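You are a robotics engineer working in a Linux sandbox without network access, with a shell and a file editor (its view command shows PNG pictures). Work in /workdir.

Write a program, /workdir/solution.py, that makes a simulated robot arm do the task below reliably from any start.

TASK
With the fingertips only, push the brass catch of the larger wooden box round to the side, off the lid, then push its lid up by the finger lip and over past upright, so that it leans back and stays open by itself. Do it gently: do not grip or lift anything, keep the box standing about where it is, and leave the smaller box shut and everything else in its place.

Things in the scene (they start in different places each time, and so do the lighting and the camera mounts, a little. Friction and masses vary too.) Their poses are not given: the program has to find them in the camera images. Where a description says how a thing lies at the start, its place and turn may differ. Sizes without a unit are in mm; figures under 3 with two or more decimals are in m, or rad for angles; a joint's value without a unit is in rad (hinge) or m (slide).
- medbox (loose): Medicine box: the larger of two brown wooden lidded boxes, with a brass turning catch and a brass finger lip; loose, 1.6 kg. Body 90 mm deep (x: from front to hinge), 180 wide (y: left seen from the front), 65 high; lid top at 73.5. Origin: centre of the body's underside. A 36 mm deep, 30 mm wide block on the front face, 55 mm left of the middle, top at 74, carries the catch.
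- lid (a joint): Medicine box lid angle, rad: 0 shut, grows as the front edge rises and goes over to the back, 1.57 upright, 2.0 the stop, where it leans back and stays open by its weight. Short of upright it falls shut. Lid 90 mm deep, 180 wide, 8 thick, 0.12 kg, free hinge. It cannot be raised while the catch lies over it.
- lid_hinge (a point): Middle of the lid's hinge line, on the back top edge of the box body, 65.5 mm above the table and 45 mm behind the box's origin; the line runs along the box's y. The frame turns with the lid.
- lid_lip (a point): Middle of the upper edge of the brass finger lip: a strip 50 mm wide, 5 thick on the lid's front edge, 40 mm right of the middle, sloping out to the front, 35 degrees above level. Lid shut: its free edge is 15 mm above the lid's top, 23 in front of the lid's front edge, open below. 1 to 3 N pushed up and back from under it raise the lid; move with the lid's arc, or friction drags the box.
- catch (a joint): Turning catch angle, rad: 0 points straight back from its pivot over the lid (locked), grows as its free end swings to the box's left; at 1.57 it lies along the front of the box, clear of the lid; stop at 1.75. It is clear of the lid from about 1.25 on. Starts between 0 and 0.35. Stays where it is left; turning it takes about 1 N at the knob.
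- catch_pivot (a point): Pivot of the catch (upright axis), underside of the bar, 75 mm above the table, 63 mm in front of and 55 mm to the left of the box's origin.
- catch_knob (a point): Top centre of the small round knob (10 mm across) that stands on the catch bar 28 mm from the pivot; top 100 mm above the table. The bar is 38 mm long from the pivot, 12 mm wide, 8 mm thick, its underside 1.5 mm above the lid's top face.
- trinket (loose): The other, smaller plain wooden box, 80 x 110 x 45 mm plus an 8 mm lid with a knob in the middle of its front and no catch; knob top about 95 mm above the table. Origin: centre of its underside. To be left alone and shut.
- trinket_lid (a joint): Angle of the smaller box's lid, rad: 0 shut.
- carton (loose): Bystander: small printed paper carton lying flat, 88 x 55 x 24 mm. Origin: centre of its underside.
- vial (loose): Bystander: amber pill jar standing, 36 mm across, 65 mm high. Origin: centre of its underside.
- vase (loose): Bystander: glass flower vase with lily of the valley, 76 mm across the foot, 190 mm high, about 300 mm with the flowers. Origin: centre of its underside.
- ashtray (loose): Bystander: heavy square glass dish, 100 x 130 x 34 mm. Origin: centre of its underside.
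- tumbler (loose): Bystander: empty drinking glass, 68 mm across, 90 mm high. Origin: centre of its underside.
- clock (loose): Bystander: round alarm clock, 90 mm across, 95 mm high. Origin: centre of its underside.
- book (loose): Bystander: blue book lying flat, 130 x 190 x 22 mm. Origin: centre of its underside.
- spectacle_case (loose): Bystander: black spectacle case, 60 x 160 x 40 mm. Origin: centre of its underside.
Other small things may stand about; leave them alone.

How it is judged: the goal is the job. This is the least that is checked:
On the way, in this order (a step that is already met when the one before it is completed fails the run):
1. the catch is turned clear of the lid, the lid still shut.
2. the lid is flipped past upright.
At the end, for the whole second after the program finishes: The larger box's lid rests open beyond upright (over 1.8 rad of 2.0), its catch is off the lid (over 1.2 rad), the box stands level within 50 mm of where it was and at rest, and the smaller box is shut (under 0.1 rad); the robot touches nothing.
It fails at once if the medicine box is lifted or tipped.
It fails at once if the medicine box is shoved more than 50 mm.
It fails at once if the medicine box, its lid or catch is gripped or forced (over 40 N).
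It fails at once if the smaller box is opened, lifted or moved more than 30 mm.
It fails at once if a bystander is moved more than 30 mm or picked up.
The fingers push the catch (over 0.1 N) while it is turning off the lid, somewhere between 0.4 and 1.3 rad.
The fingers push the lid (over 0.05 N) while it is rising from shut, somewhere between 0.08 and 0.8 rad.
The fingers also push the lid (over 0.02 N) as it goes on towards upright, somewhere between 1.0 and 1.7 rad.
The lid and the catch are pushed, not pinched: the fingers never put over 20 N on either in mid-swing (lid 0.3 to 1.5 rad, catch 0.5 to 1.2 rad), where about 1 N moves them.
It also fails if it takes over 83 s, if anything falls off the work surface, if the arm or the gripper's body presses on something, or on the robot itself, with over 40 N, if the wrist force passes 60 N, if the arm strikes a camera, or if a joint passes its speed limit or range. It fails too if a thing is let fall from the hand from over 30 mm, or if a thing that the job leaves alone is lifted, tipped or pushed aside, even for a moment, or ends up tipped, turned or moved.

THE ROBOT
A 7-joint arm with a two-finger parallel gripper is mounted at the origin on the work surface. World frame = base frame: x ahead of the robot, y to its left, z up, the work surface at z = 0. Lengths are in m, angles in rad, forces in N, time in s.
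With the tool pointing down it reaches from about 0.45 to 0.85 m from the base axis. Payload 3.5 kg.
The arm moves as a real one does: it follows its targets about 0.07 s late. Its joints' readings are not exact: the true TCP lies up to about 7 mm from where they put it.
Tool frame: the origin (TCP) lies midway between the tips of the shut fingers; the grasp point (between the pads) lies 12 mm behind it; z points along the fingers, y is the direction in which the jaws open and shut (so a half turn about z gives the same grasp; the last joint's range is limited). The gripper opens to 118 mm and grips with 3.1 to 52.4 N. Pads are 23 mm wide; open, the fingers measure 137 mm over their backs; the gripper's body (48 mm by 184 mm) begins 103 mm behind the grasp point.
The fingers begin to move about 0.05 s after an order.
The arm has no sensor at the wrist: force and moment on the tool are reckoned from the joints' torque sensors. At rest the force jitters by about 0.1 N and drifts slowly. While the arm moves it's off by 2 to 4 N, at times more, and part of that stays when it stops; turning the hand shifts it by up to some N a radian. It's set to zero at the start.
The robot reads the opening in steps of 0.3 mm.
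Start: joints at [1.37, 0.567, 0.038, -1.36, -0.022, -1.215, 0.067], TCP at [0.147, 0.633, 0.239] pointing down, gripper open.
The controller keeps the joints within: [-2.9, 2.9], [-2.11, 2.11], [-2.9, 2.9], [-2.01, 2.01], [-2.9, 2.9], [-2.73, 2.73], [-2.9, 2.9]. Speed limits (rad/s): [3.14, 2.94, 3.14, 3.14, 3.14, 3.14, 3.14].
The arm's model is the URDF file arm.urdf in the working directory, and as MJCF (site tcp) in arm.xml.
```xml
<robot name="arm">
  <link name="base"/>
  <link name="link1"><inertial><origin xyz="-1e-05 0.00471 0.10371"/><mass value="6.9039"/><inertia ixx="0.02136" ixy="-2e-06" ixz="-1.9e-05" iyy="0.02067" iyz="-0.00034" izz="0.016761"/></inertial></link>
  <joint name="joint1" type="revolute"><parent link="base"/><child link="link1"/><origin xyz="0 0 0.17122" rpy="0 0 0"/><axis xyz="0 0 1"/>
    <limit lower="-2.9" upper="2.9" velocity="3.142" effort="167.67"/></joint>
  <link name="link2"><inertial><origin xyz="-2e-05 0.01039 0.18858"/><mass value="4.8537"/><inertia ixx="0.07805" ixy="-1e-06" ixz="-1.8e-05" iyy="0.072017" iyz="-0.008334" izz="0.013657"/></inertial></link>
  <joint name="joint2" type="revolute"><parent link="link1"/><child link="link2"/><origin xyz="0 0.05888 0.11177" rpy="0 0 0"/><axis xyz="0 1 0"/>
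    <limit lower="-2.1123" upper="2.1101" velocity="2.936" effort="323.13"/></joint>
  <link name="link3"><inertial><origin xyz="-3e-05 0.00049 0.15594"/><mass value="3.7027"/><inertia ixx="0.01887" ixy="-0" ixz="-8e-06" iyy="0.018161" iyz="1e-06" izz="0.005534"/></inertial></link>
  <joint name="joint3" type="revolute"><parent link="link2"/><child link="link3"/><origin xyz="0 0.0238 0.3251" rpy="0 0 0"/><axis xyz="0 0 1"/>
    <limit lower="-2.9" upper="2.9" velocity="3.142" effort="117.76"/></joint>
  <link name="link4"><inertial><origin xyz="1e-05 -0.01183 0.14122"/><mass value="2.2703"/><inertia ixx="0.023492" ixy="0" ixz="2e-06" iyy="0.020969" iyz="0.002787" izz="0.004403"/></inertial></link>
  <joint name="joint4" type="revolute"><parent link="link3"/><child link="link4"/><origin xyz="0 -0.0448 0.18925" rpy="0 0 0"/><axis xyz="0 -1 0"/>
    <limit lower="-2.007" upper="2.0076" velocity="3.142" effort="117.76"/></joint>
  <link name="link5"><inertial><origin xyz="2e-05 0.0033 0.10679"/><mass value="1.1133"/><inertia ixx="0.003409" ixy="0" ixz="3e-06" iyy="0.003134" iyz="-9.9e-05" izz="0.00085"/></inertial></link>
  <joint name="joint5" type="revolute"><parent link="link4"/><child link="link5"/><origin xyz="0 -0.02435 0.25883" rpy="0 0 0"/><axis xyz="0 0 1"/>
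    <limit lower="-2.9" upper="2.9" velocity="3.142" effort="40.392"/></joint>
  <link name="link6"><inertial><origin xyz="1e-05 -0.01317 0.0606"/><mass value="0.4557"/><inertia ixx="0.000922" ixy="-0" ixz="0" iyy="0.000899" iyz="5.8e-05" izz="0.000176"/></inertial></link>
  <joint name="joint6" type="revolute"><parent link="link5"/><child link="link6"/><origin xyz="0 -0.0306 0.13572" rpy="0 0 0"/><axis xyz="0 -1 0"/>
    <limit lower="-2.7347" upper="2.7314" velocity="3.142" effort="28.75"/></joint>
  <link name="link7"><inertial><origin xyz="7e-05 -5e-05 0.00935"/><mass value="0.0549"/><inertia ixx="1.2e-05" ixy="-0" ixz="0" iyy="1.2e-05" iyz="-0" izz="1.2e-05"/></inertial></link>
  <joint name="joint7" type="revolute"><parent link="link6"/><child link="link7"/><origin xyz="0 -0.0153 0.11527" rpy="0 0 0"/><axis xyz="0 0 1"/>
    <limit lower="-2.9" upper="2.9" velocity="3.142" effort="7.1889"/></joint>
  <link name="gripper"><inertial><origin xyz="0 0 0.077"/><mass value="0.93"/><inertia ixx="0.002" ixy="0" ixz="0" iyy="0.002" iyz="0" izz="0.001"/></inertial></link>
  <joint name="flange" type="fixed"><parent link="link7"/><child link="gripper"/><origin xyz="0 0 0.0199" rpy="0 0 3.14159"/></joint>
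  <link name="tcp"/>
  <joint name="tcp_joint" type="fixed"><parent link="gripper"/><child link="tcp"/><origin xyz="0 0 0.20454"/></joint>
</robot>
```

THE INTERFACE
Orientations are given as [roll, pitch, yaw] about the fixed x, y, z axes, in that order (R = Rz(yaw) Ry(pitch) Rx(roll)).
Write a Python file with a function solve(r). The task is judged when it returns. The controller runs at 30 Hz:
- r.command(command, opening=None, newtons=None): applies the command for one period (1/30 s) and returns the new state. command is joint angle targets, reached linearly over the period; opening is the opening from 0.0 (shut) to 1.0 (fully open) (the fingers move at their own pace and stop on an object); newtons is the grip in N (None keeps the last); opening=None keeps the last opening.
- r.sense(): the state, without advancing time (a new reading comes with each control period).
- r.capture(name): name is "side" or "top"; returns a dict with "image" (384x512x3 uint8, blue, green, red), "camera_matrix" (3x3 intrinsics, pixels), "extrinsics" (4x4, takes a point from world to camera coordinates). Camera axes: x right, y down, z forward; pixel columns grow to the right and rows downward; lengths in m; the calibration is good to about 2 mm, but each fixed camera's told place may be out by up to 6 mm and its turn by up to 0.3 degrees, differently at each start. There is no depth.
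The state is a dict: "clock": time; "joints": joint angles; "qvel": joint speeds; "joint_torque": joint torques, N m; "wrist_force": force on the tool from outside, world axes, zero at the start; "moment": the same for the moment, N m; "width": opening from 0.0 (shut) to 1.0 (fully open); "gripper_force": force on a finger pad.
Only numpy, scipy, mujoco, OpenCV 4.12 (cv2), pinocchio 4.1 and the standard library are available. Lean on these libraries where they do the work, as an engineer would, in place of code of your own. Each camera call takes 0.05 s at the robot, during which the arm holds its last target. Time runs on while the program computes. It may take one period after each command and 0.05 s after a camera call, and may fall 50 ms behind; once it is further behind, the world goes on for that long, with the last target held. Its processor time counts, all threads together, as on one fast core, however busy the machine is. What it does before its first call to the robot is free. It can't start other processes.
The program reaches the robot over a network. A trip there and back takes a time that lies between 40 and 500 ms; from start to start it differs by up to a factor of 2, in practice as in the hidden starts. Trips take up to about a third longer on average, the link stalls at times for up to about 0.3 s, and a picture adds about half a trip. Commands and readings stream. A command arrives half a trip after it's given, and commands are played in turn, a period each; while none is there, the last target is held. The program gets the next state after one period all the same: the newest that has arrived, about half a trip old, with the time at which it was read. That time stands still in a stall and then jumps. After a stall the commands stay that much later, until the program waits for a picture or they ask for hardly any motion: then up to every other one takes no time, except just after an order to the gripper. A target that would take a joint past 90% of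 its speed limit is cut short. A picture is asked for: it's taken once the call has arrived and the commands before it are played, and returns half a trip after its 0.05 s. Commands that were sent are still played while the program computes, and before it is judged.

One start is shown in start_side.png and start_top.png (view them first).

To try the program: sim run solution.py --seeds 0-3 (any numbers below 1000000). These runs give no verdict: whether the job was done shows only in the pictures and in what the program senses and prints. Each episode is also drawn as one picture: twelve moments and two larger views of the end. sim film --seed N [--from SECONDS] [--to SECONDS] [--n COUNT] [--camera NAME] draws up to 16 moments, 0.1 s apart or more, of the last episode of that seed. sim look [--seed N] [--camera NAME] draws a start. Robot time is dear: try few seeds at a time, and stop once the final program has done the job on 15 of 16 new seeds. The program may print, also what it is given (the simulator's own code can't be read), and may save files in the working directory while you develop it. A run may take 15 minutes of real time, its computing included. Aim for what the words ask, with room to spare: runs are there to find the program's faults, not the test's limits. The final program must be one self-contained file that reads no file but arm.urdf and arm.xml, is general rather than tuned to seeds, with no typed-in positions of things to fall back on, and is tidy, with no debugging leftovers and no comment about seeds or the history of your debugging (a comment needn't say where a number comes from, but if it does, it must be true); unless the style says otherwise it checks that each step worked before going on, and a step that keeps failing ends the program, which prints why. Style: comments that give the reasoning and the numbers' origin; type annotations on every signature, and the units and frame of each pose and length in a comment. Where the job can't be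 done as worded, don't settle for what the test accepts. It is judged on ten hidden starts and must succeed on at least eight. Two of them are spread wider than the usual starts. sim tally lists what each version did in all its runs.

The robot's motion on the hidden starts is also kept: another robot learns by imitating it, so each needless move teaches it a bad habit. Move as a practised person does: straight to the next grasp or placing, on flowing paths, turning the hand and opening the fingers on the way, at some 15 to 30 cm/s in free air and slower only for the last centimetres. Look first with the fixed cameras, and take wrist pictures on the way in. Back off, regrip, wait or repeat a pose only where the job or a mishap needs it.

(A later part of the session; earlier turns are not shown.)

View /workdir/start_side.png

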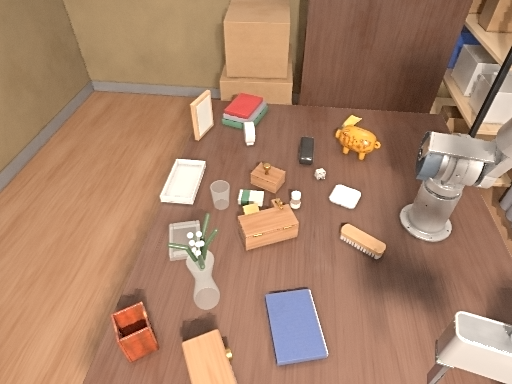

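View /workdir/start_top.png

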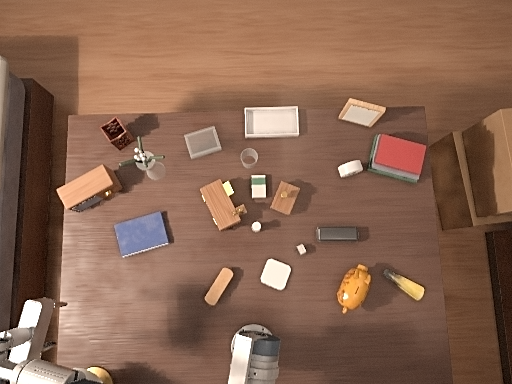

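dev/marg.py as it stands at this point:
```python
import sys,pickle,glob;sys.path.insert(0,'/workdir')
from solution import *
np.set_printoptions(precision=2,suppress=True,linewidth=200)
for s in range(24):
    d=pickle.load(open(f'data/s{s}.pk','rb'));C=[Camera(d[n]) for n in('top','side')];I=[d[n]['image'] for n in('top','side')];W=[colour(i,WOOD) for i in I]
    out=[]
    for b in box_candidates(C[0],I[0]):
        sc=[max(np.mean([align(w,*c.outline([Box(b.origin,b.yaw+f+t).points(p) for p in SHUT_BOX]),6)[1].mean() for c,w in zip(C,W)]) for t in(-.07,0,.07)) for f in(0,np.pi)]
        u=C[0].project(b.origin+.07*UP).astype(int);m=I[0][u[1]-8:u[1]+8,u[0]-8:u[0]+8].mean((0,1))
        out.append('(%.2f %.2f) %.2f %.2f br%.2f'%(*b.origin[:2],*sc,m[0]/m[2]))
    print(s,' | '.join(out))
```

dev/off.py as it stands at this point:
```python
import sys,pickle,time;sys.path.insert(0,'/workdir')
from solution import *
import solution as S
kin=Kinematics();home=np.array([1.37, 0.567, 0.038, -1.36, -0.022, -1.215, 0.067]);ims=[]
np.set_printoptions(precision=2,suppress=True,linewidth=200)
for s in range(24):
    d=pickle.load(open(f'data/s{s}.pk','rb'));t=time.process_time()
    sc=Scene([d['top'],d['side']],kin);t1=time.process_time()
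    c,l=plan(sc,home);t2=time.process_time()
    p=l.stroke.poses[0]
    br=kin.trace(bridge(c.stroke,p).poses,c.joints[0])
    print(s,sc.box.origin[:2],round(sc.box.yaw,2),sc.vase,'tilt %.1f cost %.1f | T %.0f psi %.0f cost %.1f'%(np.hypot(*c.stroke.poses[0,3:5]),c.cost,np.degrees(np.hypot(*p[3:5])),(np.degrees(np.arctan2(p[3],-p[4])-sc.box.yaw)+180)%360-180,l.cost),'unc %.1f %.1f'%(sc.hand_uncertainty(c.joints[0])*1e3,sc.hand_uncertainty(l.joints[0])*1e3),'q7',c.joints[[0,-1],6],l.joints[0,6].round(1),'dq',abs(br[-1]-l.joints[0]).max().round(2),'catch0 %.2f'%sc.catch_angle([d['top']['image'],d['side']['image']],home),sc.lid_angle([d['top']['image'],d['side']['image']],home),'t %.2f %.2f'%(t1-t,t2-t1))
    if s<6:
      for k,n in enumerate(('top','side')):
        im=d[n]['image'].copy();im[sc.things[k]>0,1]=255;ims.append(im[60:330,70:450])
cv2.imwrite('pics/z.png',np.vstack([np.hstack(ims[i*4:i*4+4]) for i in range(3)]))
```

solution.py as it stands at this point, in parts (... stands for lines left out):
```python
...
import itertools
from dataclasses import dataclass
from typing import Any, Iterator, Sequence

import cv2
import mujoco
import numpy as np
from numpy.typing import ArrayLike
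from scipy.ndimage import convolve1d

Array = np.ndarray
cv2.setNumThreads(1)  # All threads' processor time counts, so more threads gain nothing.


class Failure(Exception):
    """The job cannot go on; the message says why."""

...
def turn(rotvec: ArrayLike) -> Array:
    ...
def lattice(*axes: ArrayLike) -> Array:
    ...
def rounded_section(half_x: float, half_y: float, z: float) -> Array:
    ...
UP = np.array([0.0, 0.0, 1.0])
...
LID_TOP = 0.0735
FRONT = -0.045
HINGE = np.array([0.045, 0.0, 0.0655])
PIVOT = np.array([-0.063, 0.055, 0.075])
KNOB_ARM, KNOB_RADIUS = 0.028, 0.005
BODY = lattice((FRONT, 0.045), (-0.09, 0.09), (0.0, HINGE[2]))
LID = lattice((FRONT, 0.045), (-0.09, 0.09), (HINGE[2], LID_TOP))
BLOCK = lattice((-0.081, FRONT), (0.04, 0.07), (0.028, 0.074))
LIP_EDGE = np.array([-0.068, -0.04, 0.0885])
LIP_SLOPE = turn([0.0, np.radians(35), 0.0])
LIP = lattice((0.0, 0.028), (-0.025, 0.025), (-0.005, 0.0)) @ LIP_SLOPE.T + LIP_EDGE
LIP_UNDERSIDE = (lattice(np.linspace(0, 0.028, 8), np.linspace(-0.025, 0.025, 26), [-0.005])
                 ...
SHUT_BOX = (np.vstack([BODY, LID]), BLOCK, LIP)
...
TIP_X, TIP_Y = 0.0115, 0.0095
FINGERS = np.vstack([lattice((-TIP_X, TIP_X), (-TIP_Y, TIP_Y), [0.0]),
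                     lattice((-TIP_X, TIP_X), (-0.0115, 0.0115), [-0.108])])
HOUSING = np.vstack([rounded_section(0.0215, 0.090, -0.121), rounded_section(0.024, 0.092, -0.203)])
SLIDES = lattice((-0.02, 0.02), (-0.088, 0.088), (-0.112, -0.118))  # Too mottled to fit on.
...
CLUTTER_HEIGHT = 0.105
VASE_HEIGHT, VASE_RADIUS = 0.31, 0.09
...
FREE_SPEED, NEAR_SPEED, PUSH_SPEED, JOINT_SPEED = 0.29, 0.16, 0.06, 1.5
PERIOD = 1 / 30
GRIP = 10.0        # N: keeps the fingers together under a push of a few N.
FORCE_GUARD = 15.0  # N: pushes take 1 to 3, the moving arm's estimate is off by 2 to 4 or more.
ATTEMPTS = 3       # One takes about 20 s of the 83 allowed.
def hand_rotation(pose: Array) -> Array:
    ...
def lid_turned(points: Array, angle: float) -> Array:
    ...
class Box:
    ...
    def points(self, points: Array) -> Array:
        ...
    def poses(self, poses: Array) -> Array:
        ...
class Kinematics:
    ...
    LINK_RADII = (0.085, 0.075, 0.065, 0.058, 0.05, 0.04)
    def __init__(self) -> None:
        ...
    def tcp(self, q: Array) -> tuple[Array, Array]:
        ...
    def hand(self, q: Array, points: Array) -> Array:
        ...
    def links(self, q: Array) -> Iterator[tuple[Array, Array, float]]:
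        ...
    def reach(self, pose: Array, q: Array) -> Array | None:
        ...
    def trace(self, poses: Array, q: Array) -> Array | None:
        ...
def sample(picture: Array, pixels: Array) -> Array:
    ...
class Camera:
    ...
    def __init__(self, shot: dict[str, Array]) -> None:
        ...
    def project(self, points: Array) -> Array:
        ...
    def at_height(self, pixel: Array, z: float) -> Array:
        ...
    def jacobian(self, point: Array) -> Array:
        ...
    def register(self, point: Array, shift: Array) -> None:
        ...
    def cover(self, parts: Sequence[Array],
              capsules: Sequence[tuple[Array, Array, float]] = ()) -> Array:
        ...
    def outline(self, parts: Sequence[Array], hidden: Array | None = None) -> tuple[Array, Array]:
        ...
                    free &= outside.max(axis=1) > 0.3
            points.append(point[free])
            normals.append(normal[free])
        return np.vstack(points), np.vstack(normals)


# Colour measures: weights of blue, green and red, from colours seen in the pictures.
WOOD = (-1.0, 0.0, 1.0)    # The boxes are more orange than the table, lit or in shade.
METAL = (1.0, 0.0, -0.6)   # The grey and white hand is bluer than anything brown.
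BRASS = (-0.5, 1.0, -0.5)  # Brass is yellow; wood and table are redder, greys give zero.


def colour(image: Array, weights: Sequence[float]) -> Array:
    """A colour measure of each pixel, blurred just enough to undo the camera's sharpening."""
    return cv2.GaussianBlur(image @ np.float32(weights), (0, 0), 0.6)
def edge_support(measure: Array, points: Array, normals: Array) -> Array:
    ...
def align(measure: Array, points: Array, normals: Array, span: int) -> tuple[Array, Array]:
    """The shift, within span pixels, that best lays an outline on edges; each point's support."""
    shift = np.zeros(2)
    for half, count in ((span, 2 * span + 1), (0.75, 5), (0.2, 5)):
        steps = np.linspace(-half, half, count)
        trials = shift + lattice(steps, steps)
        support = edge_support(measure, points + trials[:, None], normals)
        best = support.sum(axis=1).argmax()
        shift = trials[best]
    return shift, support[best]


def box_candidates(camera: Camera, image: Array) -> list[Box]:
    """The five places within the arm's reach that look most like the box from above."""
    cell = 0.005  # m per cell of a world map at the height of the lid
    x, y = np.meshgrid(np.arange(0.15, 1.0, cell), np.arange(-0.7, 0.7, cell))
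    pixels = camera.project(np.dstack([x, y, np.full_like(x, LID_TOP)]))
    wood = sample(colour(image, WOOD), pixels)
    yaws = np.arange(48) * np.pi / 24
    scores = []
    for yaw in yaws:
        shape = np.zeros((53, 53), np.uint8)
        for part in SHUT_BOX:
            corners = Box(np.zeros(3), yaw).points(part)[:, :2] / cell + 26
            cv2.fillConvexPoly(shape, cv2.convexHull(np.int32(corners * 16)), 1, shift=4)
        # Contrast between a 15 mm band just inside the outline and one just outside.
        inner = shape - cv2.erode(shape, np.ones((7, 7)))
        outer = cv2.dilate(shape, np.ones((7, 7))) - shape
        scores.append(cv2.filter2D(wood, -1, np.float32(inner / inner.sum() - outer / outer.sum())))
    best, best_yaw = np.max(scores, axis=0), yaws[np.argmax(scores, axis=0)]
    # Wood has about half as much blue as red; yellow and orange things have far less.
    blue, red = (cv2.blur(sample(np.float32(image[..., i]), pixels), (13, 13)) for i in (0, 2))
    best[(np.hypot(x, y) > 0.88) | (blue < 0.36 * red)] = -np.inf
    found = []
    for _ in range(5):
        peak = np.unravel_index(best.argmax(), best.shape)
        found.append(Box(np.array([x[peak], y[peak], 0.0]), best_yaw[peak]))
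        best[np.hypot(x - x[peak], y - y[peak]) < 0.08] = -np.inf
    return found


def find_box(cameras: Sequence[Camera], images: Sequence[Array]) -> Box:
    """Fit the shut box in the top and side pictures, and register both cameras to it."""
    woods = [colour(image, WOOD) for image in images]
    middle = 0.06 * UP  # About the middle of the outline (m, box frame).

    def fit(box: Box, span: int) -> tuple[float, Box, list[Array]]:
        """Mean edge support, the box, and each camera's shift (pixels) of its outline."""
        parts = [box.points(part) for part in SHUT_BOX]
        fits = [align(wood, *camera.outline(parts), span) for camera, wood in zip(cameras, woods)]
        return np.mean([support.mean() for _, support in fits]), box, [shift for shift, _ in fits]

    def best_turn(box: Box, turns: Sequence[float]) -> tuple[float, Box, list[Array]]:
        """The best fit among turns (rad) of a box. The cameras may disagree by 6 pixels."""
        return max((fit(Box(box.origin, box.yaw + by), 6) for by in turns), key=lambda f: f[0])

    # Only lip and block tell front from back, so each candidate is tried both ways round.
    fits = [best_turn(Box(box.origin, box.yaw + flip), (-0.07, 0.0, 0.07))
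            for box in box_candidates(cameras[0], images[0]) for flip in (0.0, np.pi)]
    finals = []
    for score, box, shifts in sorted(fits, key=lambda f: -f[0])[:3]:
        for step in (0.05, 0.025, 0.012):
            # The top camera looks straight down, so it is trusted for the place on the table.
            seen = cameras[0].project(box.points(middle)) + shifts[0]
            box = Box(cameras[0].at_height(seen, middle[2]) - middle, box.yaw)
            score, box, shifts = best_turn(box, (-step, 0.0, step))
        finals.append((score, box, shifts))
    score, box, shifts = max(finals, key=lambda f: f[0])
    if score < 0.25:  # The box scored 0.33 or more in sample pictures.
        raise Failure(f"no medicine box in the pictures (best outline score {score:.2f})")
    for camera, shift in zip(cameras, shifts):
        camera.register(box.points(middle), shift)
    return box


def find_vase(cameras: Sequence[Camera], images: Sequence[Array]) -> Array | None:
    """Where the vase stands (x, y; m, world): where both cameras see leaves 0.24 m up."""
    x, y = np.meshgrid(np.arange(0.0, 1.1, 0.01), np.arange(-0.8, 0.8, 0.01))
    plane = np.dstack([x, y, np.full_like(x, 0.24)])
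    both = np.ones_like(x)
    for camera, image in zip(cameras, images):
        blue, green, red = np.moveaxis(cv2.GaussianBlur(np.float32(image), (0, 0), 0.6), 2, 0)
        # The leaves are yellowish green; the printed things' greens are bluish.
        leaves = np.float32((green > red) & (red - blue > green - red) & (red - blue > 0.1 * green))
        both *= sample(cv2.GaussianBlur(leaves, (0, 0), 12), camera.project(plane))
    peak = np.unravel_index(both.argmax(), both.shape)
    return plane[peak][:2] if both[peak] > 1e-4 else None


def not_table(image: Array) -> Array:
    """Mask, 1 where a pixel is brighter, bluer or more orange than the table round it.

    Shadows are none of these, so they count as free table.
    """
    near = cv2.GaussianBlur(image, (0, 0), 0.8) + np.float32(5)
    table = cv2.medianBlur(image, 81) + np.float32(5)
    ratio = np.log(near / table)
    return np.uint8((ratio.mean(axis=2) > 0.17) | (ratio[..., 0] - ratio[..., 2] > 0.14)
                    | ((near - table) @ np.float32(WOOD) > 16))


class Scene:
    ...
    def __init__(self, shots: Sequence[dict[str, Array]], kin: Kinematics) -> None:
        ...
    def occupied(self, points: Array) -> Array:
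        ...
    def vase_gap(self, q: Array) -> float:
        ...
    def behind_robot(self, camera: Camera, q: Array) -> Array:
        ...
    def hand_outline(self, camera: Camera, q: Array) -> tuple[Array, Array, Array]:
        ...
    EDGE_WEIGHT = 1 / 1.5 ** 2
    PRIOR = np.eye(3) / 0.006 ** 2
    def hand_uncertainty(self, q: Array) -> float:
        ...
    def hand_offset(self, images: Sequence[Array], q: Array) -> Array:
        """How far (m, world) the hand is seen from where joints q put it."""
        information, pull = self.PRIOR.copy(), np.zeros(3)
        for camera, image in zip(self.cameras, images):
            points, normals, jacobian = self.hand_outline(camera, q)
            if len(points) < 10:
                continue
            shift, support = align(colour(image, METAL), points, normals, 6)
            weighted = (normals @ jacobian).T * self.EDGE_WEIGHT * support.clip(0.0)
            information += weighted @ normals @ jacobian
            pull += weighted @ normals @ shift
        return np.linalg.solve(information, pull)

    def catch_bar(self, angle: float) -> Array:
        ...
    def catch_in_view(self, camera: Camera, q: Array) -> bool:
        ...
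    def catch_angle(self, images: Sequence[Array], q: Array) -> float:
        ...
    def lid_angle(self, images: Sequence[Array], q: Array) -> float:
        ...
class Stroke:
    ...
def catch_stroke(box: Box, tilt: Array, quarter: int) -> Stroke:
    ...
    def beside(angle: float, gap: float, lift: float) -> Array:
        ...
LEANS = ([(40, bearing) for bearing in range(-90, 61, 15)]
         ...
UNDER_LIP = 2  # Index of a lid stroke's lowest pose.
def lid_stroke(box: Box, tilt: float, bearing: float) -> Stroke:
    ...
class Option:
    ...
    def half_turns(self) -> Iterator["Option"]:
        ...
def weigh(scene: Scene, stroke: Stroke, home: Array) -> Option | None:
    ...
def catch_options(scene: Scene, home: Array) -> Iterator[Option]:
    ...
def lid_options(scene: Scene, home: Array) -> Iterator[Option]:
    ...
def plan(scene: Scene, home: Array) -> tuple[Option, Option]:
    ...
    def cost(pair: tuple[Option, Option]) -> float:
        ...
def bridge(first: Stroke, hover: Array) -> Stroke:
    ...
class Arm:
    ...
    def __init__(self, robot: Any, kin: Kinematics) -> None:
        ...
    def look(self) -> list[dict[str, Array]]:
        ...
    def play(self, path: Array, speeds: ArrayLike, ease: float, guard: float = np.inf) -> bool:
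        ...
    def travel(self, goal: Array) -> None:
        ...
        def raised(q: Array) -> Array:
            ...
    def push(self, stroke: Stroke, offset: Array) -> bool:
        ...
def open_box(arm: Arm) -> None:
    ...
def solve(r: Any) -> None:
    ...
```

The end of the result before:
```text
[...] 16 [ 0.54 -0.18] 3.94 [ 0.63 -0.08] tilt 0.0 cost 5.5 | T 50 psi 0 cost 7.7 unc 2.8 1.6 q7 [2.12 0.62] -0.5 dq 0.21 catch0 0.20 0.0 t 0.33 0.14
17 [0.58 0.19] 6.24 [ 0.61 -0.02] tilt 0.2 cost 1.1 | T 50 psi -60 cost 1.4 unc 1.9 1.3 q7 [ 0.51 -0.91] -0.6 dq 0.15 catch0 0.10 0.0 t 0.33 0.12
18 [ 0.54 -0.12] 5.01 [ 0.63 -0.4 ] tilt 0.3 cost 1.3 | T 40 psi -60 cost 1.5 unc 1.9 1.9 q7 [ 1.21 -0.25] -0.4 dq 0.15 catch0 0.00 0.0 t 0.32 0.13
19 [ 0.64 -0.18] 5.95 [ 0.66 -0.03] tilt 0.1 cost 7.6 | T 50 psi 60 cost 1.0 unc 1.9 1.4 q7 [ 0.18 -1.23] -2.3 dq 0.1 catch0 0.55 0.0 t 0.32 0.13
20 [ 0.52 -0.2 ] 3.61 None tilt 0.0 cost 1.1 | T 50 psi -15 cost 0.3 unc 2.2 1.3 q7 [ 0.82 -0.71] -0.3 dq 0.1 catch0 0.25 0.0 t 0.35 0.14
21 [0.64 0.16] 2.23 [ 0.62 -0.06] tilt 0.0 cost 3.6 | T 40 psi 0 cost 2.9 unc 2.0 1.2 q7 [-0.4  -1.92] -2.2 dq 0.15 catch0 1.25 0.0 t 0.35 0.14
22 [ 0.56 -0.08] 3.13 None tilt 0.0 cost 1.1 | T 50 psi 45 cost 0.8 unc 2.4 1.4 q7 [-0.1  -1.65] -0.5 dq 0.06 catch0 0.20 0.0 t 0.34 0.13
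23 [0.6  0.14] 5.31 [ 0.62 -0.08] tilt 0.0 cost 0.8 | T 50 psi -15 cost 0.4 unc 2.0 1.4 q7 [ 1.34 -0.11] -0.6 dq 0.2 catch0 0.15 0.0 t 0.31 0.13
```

```bash
cd /workdir; cat > dev/marg.py <<'E'
import sys,pickle,glob;sys.path.insert(0,'/workdir')
from solution import *
np.set_printoptions(precision=2,suppress=True,linewidth=200)
def lik(im,p,n):
    t=n[:,::-1]*[-1,1];a=b=0
    for ch in im:
        a=a+(sample(ch,p-.8*n)-sample(ch,p+.8*n))**2;b=b+(sample(ch,p-.8*t)-sample(ch,p+.8*t))**2
    return ((a-2*b)/(a+2*b+200)).mean()
ims=[]
for s in range(24):
    d=pickle.load(open(f'data/s{s}.pk','rb'));C=[Camera(d[n]) for n in('top','side')];I=[d[n]['image'] for n in('top','side')];W=[colour(i,WOOD) for i in I]
    CH=[[colour(i,w) for w in np.eye(3)] for i in I]
    out=[]
    def f(b):
        r=[]
        for c,w,ch in zip(C,W,CH):
            p,n=c.outline([b.points(p) for p in SHUT_BOX]);sh,su=align(w,p,n,6);r.append((su.mean(),lik(ch,p+sh,n)))
        return tuple(np.mean(r,0))
    for b in box_candidates(C[0],I[0]):
        out+=[(max(f(Box(b.origin,b.yaw+fl+t)) for t in(-.1,-.05,0,.05,.1)),b.origin[:2]) for fl in(0,np.pi)]
    out.sort(key=lambda t:-t[0][1])
    print(s,' | '.join('%s %.2f %.2f'%(o,*v) for v,o in out[:4]))
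    if s<12: ims.append(cv2.resize(I[0][115:195,90:170],None,fx=4,fy=4,interpolation=cv2.INTER_NEAREST))
cv2.imwrite('pics/z.png',np.vstack([np.hstack(ims[i*4:i*4+4]) for i in range(3)]))
for s in (0,1,5,7):
    im=pickle.load(open(f'data/s{s}.pk','rb'))['top']['image'][115:195,90:170].reshape(-1,3).astype(float)
    k=np.argsort(-(im[:,1]-im[:,2]))
    print(im[k[[0,10,30,50,80,120]]].astype(int).tolist())
E
python3 dev/marg.py
```

View /workdir/pics/z.png

```text
0 [0.52 0.18] 0.45 0.54 | [0.52 0.18] 0.41 0.47 | [0.63 0.61] 0.20 0.17 | [0.63 0.61] 0.22 0.08
1 [ 0.55 -0.23] 0.42 0.57 | [ 0.55 -0.23] 0.27 0.28 | [ 0.2  -0.41] 0.33 0.12 | [ 0.28 -0.4 ] 0.24 0.03
2 [0.56 0.3 ] 0.50 0.72 | [0.56 0.3 ] 0.30 0.35 | [ 0.21 -0.36] 0.36 0.10 | [ 0.21 -0.36] 0.29 0.03
3 [ 0.56 -0.26] 0.39 0.68 | [ 0.56 -0.26] 0.25 0.21 | [ 0.21 -0.37] 0.35 0.10 | [ 0.21 -0.37] 0.29 0.04
4 [0.57 0.15] 0.45 0.73 | [0.57 0.15] 0.31 0.42 | [0.63 0.62] 0.21 0.21 | [0.63 0.62] 0.20 0.15
5 [ 0.57 -0.24] 0.35 0.30 | [ 0.57 -0.24] 0.37 0.24 | [0.63 0.62] 0.20 0.09 | [0.63 0.62] 0.19 0.05
6 [0.52 0.25] 0.42 0.59 | [0.52 0.25] 0.27 0.35 | [0.62 0.62] 0.27 0.15 | [0.62 0.62] 0.25 0.10
7 [ 0.54 -0.22] 0.33 0.68 | [ 0.54 -0.22] 0.21 0.34 | [ 0.21 -0.37] 0.33 0.06 | [ 0.21 -0.37] 0.31 0.04
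8 [0.64 0.15] 0.38 0.74 | [0.64 0.15] 0.25 0.43 | [0.5  0.45] 0.24 0.16 | [ 0.21 -0.37] 0.34 0.05
9 [ 0.49 -0.29] 0.41 0.71 | [ 0.49 -0.29] 0.28 0.38 | [0.51 0.24] 0.23 0.09 | [0.58 0.43] 0.22 0.09
10 [0.62 0.24] 0.39 0.54 | [0.63 0.62] 0.22 0.22 | [0.62 0.24] 0.25 0.14 | [0.63 0.62] 0.22 0.12
11 [0.6  0.08] 0.39 0.52 | [0.6  0.08] 0.26 0.21 | [0.5  0.36] 0.23 0.13 | [0.62 0.62] 0.23 0.11
12 [ 0.49 -0.09] 0.51 0.69 | [ 0.49 -0.09] 0.33 0.43 | [ 0.25 -0.38] 0.36 0.11 | [ 0.25 -0.38] 0.32 0.03
13 [ 0.62 -0.24] 0.36 0.68 | [ 0.62 -0.24] 0.23 0.35 | [0.56 0.36] 0.21 0.14 | [0.3 0.4] 0.20 0.08
14 [ 0.53 -0.26] 0.41 0.75 | [ 0.53 -0.26] 0.27 0.25 | [0.52 0.37] 0.22 0.15 | [0.62 0.62] 0.21 0.10
15 [0.62 0.17] 0.41 0.52 | [0.62 0.17] 0.29 0.33 | [0.62 0.62] 0.18 0.10 | [ 0.21 -0.36] 0.33 0.06
16 [ 0.54 -0.17] 0.42 0.54 | [ 0.54 -0.17] 0.28 0.30 | [0.63 0.62] 0.19 0.11 | [0.53 0.43] 0.24 0.09
17 [0.58 0.19] 0.39 0.63 | [0.58 0.19] 0.22 0.22 | [0.52 0.34] 0.24 0.09 | [ 0.18 -0.36] 0.24 0.04
18 [ 0.54 -0.12] 0.49 0.69 | [ 0.54 -0.12] 0.33 0.38 | [0.62 0.62] 0.23 0.09 | [0.62 0.62] 0.21 0.05
19 [ 0.64 -0.18] 0.47 0.72 | [ 0.64 -0.18] 0.31 0.32 | [ 0.21 -0.36] 0.33 0.11 | [ 0.15 -0.56] 0.16 0.04
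20 [ 0.52 -0.2 ] 0.46 0.75 | [ 0.52 -0.2 ] 0.28 0.37 | [0.63 0.62] 0.23 0.16 | [0.63 0.62] 0.24 0.11
21 [0.63 0.16] 0.47 0.66 | [0.63 0.16] 0.30 0.40 | [ 0.21 -0.36] 0.35 0.13 | [0.56 0.47] 0.17 0.05
22 [ 0.56 -0.08] 0.42 0.68 | [ 0.56 -0.08] 0.22 0.32 | [0.63 0.62] 0.23 0.16 | [0.63 0.62] 0.20 0.04
23 [0.6  0.14] 0.38 0.70 | [0.6  0.14] 0.27 0.40 | [ 0.19 -0.36] 0.32 0.06 | [ 0.19 -0.36] 0.26 0.05
[[255, 255, 255], [245, 255, 255], [255, 255, 255], [109, 133, 137], [146, 165, 172], [46, 64, 72]]
[[255, 255, 255], [239, 255, 255], [95, 116, 119], [49, 73, 78], [227, 248, 255], [42, 62, 70]]
[[255, 255, 255], [255, 255, 255], [120, 142, 145], [81, 102, 106], [27, 51, 57], [129, 150, 157]]
[[248, 255, 255], [254, 255, 255], [66, 84, 86], [168, 186, 189], [131, 147, 151], [118, 134, 139]]
```

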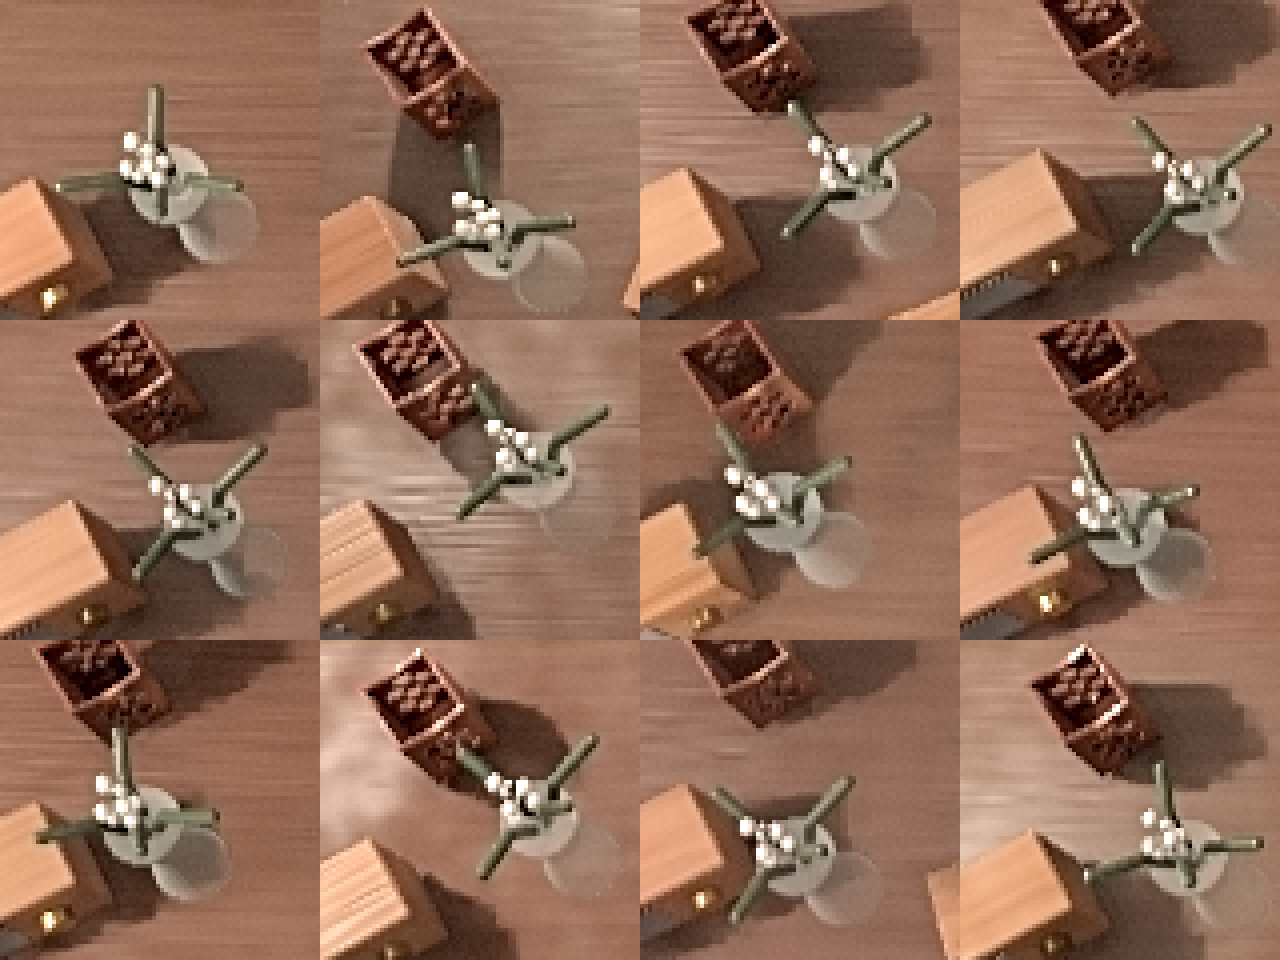

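```bash
cd /workdir; python3 - <<'E'
s=open('solution.py').read()
s=s.replace('''        # The leaves are yellowish green; the printed things' greens are bluish.
        leaves = np.float32((green > red) & (red - blue > green - red) & (red - blue > 0.1 * green))
''','''        # The leaves are a dull olive; the printed things' greens are bluish, brass is redder.
        leaves = np.float32((green > 0.88 * red) & (green < 1.12 * red) & (green < 200)
                            & (2 * green - red - blue > 0.13 * green))
''')
s=s.replace('''def box_candidates(''','''def straightness(channels: Sequence[Array], points: Array, normals: Array) -> Array:
    """How much (-1 to 1) the colour changes across an outline rather than along it.

    Unlike edge_support it is near zero on a thing of another shape, however vivid, and it
    still counts a brass lip that glares white.
    """
    across, along = (sum((sample(c, points - 0.8 * way) - sample(c, points + 0.8 * way)) ** 2
                         for c in channels) for way in (normals, normals[:, ::-1] * [-1, 1]))
    return (across - 2 * along) / (across + 2 * along + 200)  # 200: about the noise's share


def box_candidates(''')
s=s.replace("best = support.sum(axis=1).argmax()","best = support.clip(0.0).sum(axis=1).argmax()")
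s=s.replace("shift = trials[best]\n    return shift, support[best]","shift = trials[best]\n    return shift, support[best].clip(0.0)").replace("self.EDGE_WEIGHT * support.clip(0.0)","self.EDGE_WEIGHT * support")
s=s.replace('''    # Wood has about half as much blue as red; yellow and orange things have far less.
    blue, red = (cv2.blur(sample(np.float32(image[..., i]), pixels), (13, 13)) for i in (0, 2))
    best[(np.hypot(x, y) > 0.88) | (blue < 0.36 * red)] = -np.inf
''','''    best[np.hypot(x, y) > 0.88] = -np.inf
''').replace("for _ in range(5):\n        peak","for _ in range(6):\n        peak").replace("The five places","The six places").replace("< 0.08] = -np.inf","< 0.10] = -np.inf")
s=s.replace('''        """Mean edge support, the box, and each camera's shift (pixels) of its outline."""
        parts = [box.points(part) for part in SHUT_BOX]
        fits = [align(wood, *camera.outline(parts), span) for camera, wood in zip(cameras, woods)]
        return np.mean([support.mean() for _, support in fits]), box, [shift for shift, _ in fits]
''','''        """Score (up to 1), the box, and each camera's shift (pixels) of its outline."""
        scores, shifts = [], []
        for camera, wood, planes in zip(cameras, woods, channels):
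            points, normals = camera.outline([box.points(part) for part in SHUT_BOX])
            shift, _ = align(wood, points, normals, 6)  # The cameras disagree by up to about 5.
            scores.append(straightness(planes, points + shift, normals).mean())
            shifts.append(shift)
        return float(np.mean(scores)), box, shifts
''').replace("def fit(box: Box, span: int)","def fit(box: Box)").replace("box.yaw + by), 6)","box.yaw + by))").replace(" The cameras may disagree by 6 pixels.","")
s=s.replace("    middle = 0.06 * UP","    channels = [[colour(image, weights) for weights in np.eye(3)] for image in images]\n    middle = 0.06 * UP")
s=s.replace("if score < 0.25:  # The box scored 0.33 or more in sample pictures.","if score < 0.32:  # In sample pictures the box scored over 0.5, other things under 0.25.")
open('solution.py','w').write(s)
E
sed -i 's/    if score < 0.32:/    LOG.append([round(f[0],2) for f in finals])\n&/; s/^Array = np.ndarray/&\nLOG=[]/' solution.py; sed -i 's/print(s,sc.box/print(s,LOG[-1],sc.box/' dev/off.py; python3 dev/off.py; sed -i '/LOG/d' solution.py;  sed -i 's/LOG\[-1\],//' dev/off.py
cat > dev/rec.py <<'E'
import sys,pickle,time,os;sys.path.insert(0,'/workdir')
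import numpy as np, solution as S
class W:
    def __init__(s,r): s.r=r;s.caps=[];s.log=[];s.q=r.sense()['joints']
    def sense(s): return s.r.sense()
    def command(s,q,*a):
        st=s.r.command(q,*a);s.q=q;s.log.append((q,st));return st
    def capture(s,n):
        c=s.r.capture(n);st=s.r.sense();s.caps.append((n,c,s.q,st,len(s.log)));return c
def solve(r):
    w=W(r);oh=S.Scene.hand_offset;op=S.plan
    def ho(self,i,q):
        o=oh(self,i,q);print('offset',(o*1e3).round(1),'t',r.sense()['clock']);return o
    def pl(sc,h):
        c,l=op(sc,h);p=l.stroke.poses[0]
        print(sc.box,'tilt %.1f cost %.1f | T %.0f psi %.0f cost %.1f'%(np.hypot(*c.stroke.poses[0,3:5]),c.cost,np.degrees(np.hypot(*p[3:5])),(np.degrees(np.arctan2(p[3],-p[4])-sc.box.yaw)+180)%360-180,l.cost));return c,l
    S.Scene.hand_offset=ho;S.plan=pl
    try: S.solve(w)
    finally: pickle.dump((w.caps,w.log),open(f'/workdir/data/run_{time.time():.2f}.pkl','wb'))
E
cat > dev/go.sh <<'E'
cd /workdir; for s in "$@"; do sim run dev/rec.py --seeds $s | grep -v '^1 run'; mv data/run_*.pkl data/r$s.pk; done
E
```

```text
0 [0.74, 0.49, 0.14] [0.52 0.17] 1.51 [0.67 0.38] tilt 0.3 cost 1.6 | T 50 psi 30 cost 0.4 unc 2.0 1.3 q7 [-1.18 -2.66] -2.4 dq 0.05 catch0 0.30 0.0 t 0.45 0.14
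1 [0.59, 0.31, 0.12] [ 0.55 -0.23] 3.46 [0.64 0.42] tilt 0.0 cost 1.2 | T 50 psi 15 cost 0.4 unc 2.3 1.5 q7 [ 0.92 -0.61] -0.5 dq 0.12 catch0 0.00 0.2 t 0.38 0.16
2 [0.74, 0.38, 0.16] [0.56 0.3 ] 0.44 [0.68 0.38] tilt 0.1 cost 2.8 | T 50 psi 90 cost 2.4 unc 2.5 1.3 q7 [ 0.17 -1.15] -2.4 dq 0.19 catch0 0.20 0.0 t 0.38 0.13
3 [0.68, 0.41, 0.12] [ 0.56 -0.26] 1.18 [0.64 0.39] tilt 0.2 cost 1.5 | T 50 psi 0 cost 0.9 unc 2.1 2.1 q7 [-0.05 -1.55] -2.2 dq 0.12 catch0 0.10 0.0 t 0.36 0.14
4 [0.74, 0.42, 0.15] [0.57 0.15] 4.97 [0.65 0.42] tilt 0.0 cost 1.1 | T 50 psi 0 cost 2.4 unc 2.2 1.4 q7 [ 0.13 -1.35] -0.6 dq 0.11 catch0 0.15 0.0 t 0.40 0.14
5 [0.4, 0.31, 0.11] [ 0.57 -0.25] 7.59 [0.71 0.38] tilt 0.1 cost 1.6 | T 50 psi -30 cost 0.6 unc 2.5 1.6 q7 [-0.14 -1.65] -2.2 dq 0.1 catch0 0.45 0.7000000000000001 t 0.39 0.14
6 [0.59, 0.34, 0.14] [0.52 0.25] 3.8 [0.68 0.41] tilt 0.0 cost 0.6 | T 50 psi 90 cost 2.2 unc 1.7 1.0 q7 [-0.17 -1.72] -0.7 dq 0.12 catch0 0.00 0.0 t 0.39 0.16
7 [0.68, 0.35, 0.13] [ 0.54 -0.22] 3.78 [0.64 0.42] tilt 0.0 cost 0.8 | T 50 psi -15 cost 0.3 unc 1.8 1.3 q7 [ 0.64 -0.88] -0.4 dq 0.1 catch0 0.30 0.0 t 0.38 0.15
8 [0.75, 0.44, 0.18] [0.64 0.15] 0.92 [0.66 0.41] tilt 0.0 cost 0.9 | T 50 psi 15 cost 0.8 unc 1.9 1.5 q7 [-0.61 -2.01] -2.3 dq 0.06 catch0 0.15 0.0 t 0.38 0.13
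9 [0.71, 0.37, 0.22] [ 0.49 -0.3 ] 4.23 [0.71 0.39] tilt 0.0 cost 1.2 | T 50 psi -30 cost 0.8 unc 2.3 1.6 q7 [ 0.07 -1.4 ] -0.5 dq 0.08 catch0 0.05 0.0 t 0.38 0.13
10 [0.56, 0.25, 0.15] [0.62 0.24] 0.29 [ 0.64 -0.4 ] tilt 0.0 cost 1.0 | T 50 psi 75 cost 1.3 unc 2.2 1.8 q7 [ 0.19 -1.19] -2.3 dq 0.13 catch0 0.35 0.0 t 0.39 0.13
11 [0.53, 0.22, 0.15] [0.6  0.08] 2.79 [0.64 0.39] tilt 0.0 cost 0.9 | T 40 psi -45 cost 1.7 unc 2.2 1.4 q7 [ 0.48 -1.07] -2.2 dq 0.2 catch0 0.05 0.0 t 0.38 0.13
12 [0.7, 0.42, 0.11] [ 0.49 -0.09] 6.15 [0.67 0.37] tilt 0.4 cost 1.6 | T 50 psi 90 cost 1.9 unc 1.9 2.0 q7 [ 0.08 -1.33] -2.6 dq 0.1 catch0 0.30 0.0 t 0.37 0.11
13 [0.68, 0.38, 0.14] [ 0.62 -0.25] 0.07 [ 0.63 -0.05] tilt 0.0 cost 4.5 | T 40 psi 30 cost 0.9 unc 2.8 1.5 q7 [-0.36 -1.75] -2.1 dq 0.07 catch0 0.45 0.0 t 0.42 0.14
14 [0.77, 0.51, 0.15] [ 0.53 -0.27] 1.89 [0.67 0.41] tilt 0.1 cost 1.5 | T 50 psi -45 cost 0.9 unc 2.7 1.9 q7 [ 0.77 -0.78] -2.2 dq 0.18 catch0 0.15 0.0 t 0.37 0.13
15 [0.57, 0.39, 0.12] [0.62 0.17] 1.78 [ 0.62 -0.02] tilt 0.4 cost 5.1 | T 50 psi 30 cost 5.6 unc 1.8 1.2 q7 [ 0.06 -1.44] -2.2 dq 0.14 catch0 0.35 0.0 t 0.38 0.14
16 [0.57, 0.31, 0.16] [ 0.54 -0.18] 3.98 [0.63 0.36] tilt 0.0 cost 0.8 | T 50 psi -15 cost 0.5 unc 1.7 1.4 q7 [ 0.52 -0.99] -0.4 dq 0.09 catch0 0.20 0.0 t 0.37 0.14
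17 [0.62, 0.23, 0.14] [0.58 0.19] 6.25 [0.64 0.37] tilt 0.1 cost 3.9 | T 50 psi 90 cost 1.9 unc 2.4 1.8 q7 [ 0.49 -0.84] 0.7 dq 0.02 catch0 0.10 0.0 t 0.35 0.14
18 [0.7, 0.38, 0.14] [ 0.54 -0.12] 5.02 [0.7  0.42] tilt 0.0 cost 1.2 | T 40 psi -60 cost 1.5 unc 2.4 1.9 q7 [ 1.19 -0.23] -0.4 dq 0.16 catch0 0.00 0.0 t 0.38 0.12
19 [0.73, 0.33, 0.13] [ 0.65 -0.18] 5.95 [0.68 0.36] tilt 0.1 cost 0.9 | T 50 psi 60 cost 1.0 unc 1.9 1.4 q7 [ 0.18 -1.23] -2.3 dq 0.1 catch0 0.55 0.0 t 0.34 0.13
20 [0.76, 0.39, 0.1] [ 0.52 -0.2 ] 3.61 [0.67 0.39] tilt 0.0 cost 1.1 | T 50 psi -15 cost 0.3 unc 2.2 1.3 q7 [ 0.82 -0.71] -0.3 dq 0.1 catch0 0.25 0.0 t 0.38 0.16
21 [0.67, 0.43, 0.16] [0.63 0.16] 2.23 [ 0.62 -0.06] tilt 0.0 cost 3.7 | T 40 psi 0 cost 3.0 unc 2.0 1.2 q7 [-0.41 -1.92] -2.2 dq 0.15 catch0 1.30 0.0 t 0.37 0.13
22 [0.69, 0.34, 0.14] [ 0.56 -0.08] 3.14 [0.65 0.41] tilt 0.0 cost 1.1 | T 40 psi 15 cost 0.7 unc 2.4 1.3 q7 [-0.11 -1.66] -0.2 dq 0.04 catch0 0.20 0.0 t 0.39 0.16
23 [0.69, 0.41, 0.1] [0.6  0.14] 5.28 [0.68 0.41] tilt 0.0 cost 1.2 | T 50 psi -15 cost 1.3 unc 2.0 1.4 q7 [-0.2  -1.65] -0.6 dq 0.09 catch0 0.10 0.0 t 0.37 0.13
```

```bash
cd /workdir; cat > dev/v2.py <<'E'
import sys,pickle;sys.path.insert(0,'/workdir')
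from solution import *
kin=Kinematics();ims=[];ims2=[]
for s in (5,10,13,21):
    d=pickle.load(open(f'data/s{s}.pk','rb'));sc=Scene([d['top'],d['side']],kin)
    for c,n in zip(sc.cameras,('top','side')):
        p,_=c.outline([sc.box.points(x) for x in SHUT_BOX]);o=np.int32(p.mean(0))-38
        im=cv2.resize(d[n]['image'][o[1]:o[1]+76,o[0]:o[0]+76],None,fx=5,fy=5,interpolation=cv2.INTER_CUBIC)
        for q in p: cv2.circle(im,(int((q[0]-o[0]+.5)*5),int((q[1]-o[1]+.5)*5)),1,(0,255,0),-1)
        ims.append(im)
        im=d[n]['image'].copy();blue,green,red=np.moveaxis(cv2.GaussianBlur(np.float32(im),(0,0),.6),2,0)
        im[(green > 0.88 * red) & (green < 1.12 * red) & (green < 200)& (2 * green - red - blue > 0.13 * green)]=(255,0,255);ims2.append(im[:380,60:440])
cv2.imwrite('pics/z.png',np.vstack([np.hstack(ims[:4]),np.hstack(ims2[:4]),np.hstack(ims2[4:])]))
E
python3 dev/v2.py
```

View /workdir/pics/z.png

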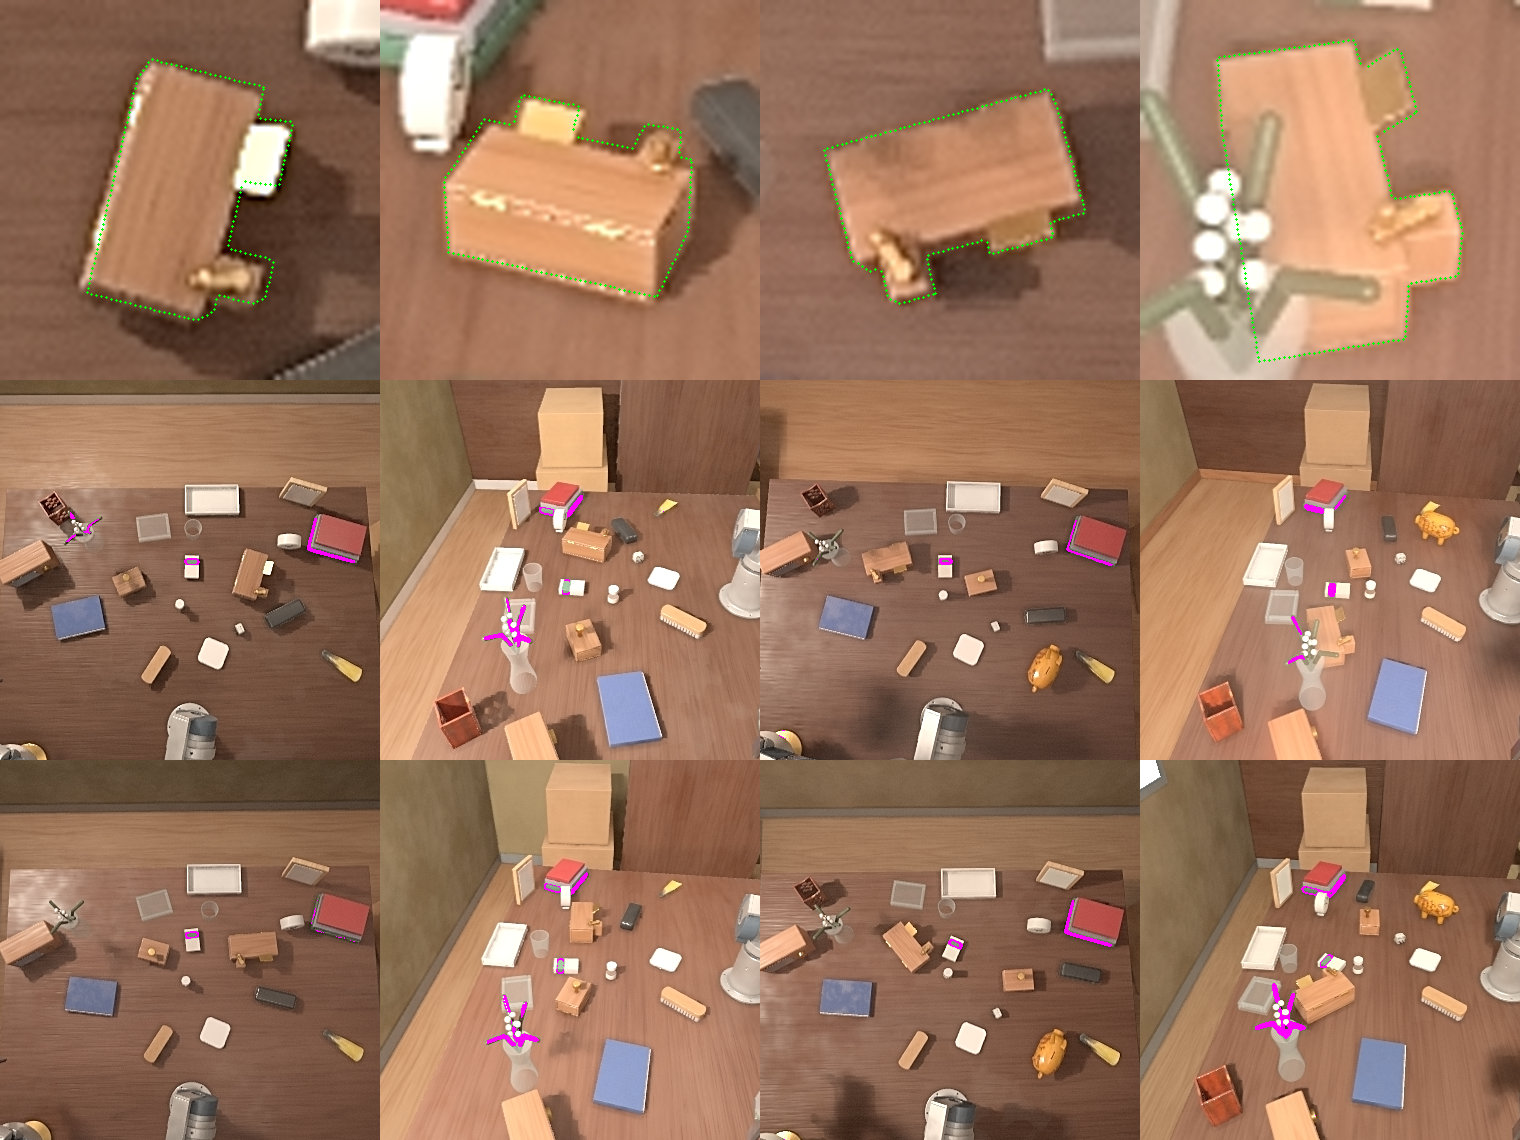

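```bash
cd /workdir; python3 - <<'E'
s=open('solution.py').read()
a=s.index("        # The leaves are a dull olive");b=s.index("        both *= ")
s=s[:a]+'''        # The leaves are a dull olive, nearly grey under glare. Printed greens are bluish,
        # but blend to olive at their rims, so their surroundings are left out too.
        printed = cv2.dilate(np.uint8(green - red > np.maximum(red - blue, 0) + 4), np.ones((9, 9)))
        leaves = np.float32((green > 0.86 * red) & (green < 190) & (red - blue > 0.12 * green)
                            & (2 * green - red - blue > 0.04 * green) & (printed == 0))
'''+s[b:]
s=s.replace("(0, 0), 12), camera.project(plane))","(0, 0), 9), camera.project(plane))")
open('solution.py','w').write(s)
E
cat > dev/v3.py <<'E'
import sys,pickle;sys.path.insert(0,'/workdir')
from solution import *
import solution as S
np.set_printoptions(precision=2,suppress=True,linewidth=200)
D=[pickle.load(open(f'data/s{s}.pk','rb')) for s in range(24)]
for k in(1,.8,.65,.5):
  S.WOOD=(-k,0,1.);o=[];V=[]
  for d in D:
    C=[Camera(d[n]) for n in('top','side')];I=[d[n]['image'] for n in('top','side')]
    try:b=find_box(C,I)
    except Failure: o.append((0,0));continue
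    o.append([straightness([colour(i,w) for w in np.eye(3)],*c.outline([b.points(p) for p in SHUT_BOX])).mean() for c,i in zip(C,I)])
    if k==1: V.append(find_vase(C,I))
  print(k,np.mean(o,0),'\n',np.array(o).T);print(V)
E
python3 dev/v3.py
```

```text
1 [0.67 0.65] 
 [[0.63 0.58 0.72 0.74 0.63 0.43 0.56 0.65 0.75 0.69 0.61 0.59 0.73 0.73 0.81 0.68 0.59 0.67 0.73 0.71 0.73 0.7  0.77 0.65]
 [0.85 0.61 0.76 0.62 0.84 0.37 0.64 0.71 0.76 0.72 0.51 0.45 0.67 0.65 0.72 0.45 0.56 0.59 0.66 0.73 0.79 0.65 0.6  0.74]]
[array([0.67, 0.39]), array([0.63, 0.42]), array([0.68, 0.38]), array([0.64, 0.38]), array([0.65, 0.42]), array([0.7 , 0.38]), array([0.67, 0.42]), array([0.64, 0.42]), array([0.66, 0.41]), array([0.7 , 0.38]), array([0.63, 0.42]), array([0.65, 0.38]), array([0.66, 0.37]), array([0.69, 0.45]), array([0.67, 0.41]), array([0.68, 0.42]), array([0.62, 0.37]), array([0.64, 0.38]), array([0.69, 0.43]), array([0.67, 0.35]), array([0.68, 0.35]), array([0.69, 0.4 ]), array([0.65, 0.42]), array([0.69, 0.38])]
0.8 [0.69 0.68] 
 [[0.73 0.58 0.73 0.73 0.62 0.75 0.55 0.66 0.73 0.74 0.61 0.57 0.73 0.74 0.81 0.69 0.66 0.68 0.74 0.71 0.75 0.69 0.78 0.66]
 [0.85 0.6  0.85 0.64 0.85 0.76 0.64 0.72 0.78 0.73 0.52 0.44 0.68 0.66 0.72 0.49 0.63 0.63 0.67 0.73 0.79 0.69 0.63 0.72]]
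[]
0.65 [0.7  0.68] 
 [[0.75 0.56 0.73 0.73 0.62 0.76 0.55 0.65 0.73 0.74 0.61 0.58 0.73 0.75 0.81 0.69 0.66 0.68 0.75 0.71 0.76 0.7  0.78 0.67]
 [0.86 0.62 0.85 0.64 0.85 0.76 0.64 0.72 0.78 0.73 0.52 0.45 0.68 0.66 0.72 0.48 0.63 0.63 0.67 0.72 0.79 0.69 0.63 0.73]]
[]
0.5 [0.7  0.69] 
 [[0.75 0.56 0.72 0.73 0.62 0.76 0.55 0.65 0.73 0.74 0.61 0.72 0.73 0.75 0.81 0.69 0.66 0.67 0.75 0.71 0.76 0.71 0.77 0.67]
 [0.86 0.61 0.85 0.64 0.85 0.76 0.64 0.72 0.78 0.73 0.52 0.52 0.68 0.66 0.72 0.48 0.62 0.63 0.67 0.73 0.79 0.69 0.63 0.73]]
[]
```

```bash
cd /workdir; python3 - <<'E'
s=open('solution.py').read()
s=s.replace('''WOOD = (-1.0, 0.0, 1.0)    # The boxes are more orange than the table, lit or in shade.
''','''ORANGE = (-1.0, 0.0, 1.0)  # The boxes are more orange than the table, lit or in shade.
WOOD = (-0.55, 0.0, 1.0)   # The same with some brightness, so that a glaring rim counts as box.
''').replace("wood = sample(colour(image, WOOD), pixels)","wood = sample(colour(image, ORANGE), pixels)").replace("np.float32(WOOD) > 16","np.float32(ORANGE) > 16")
open('solution.py','w').write(s)
E
bash dev/go.sh 0 12
```

```text
seed 0: ran (15.94 s, 0.55 s of it while the program computed)
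  peaks (forces smoothed over 0.04 s; joint_speed as a share of its limit): {'wrist_N': 2.76, 'joint_speed': 0.48}
  printed:
    Box(origin=array([0.51990215, 0.17471308, 0.        ]), yaw=np.float64(1.496896632895322)) tilt 0.4 cost 1.5 | T 50 psi 30 cost 0.4
    offset [8.9 5.9 0.8] t 5.3667
    offset [8.9 1.5 3. ] t 9.7167
    done: catch seen at 1.40 rad, lid at 2.0 rad
seed 0 drawn, picture: /workdir/pics/film_28_0.png
seed 12: ran (17.05 s, 0.45 s of it while the program computed)
  peaks (forces smoothed over 0.04 s; joint_speed as a share of its limit): {'wrist_N': 2.75, 'joint_speed': 0.48}
  printed:
    Box(origin=array([ 0.49037935, -0.09394586,  0.        ]), yaw=np.float64(6.152285613280012)) tilt 0.4 cost 1.6 | T 50 psi 90 cost 1.9
    offset [8.5 6.1 0.5] t 6.275
    offset [4.3 1.8 5.1] t 10.6583
    done: catch seen at 1.70 rad, lid at 2.0 rad
seed 12 drawn, picture: /workdir/pics/film_29_12.png
```

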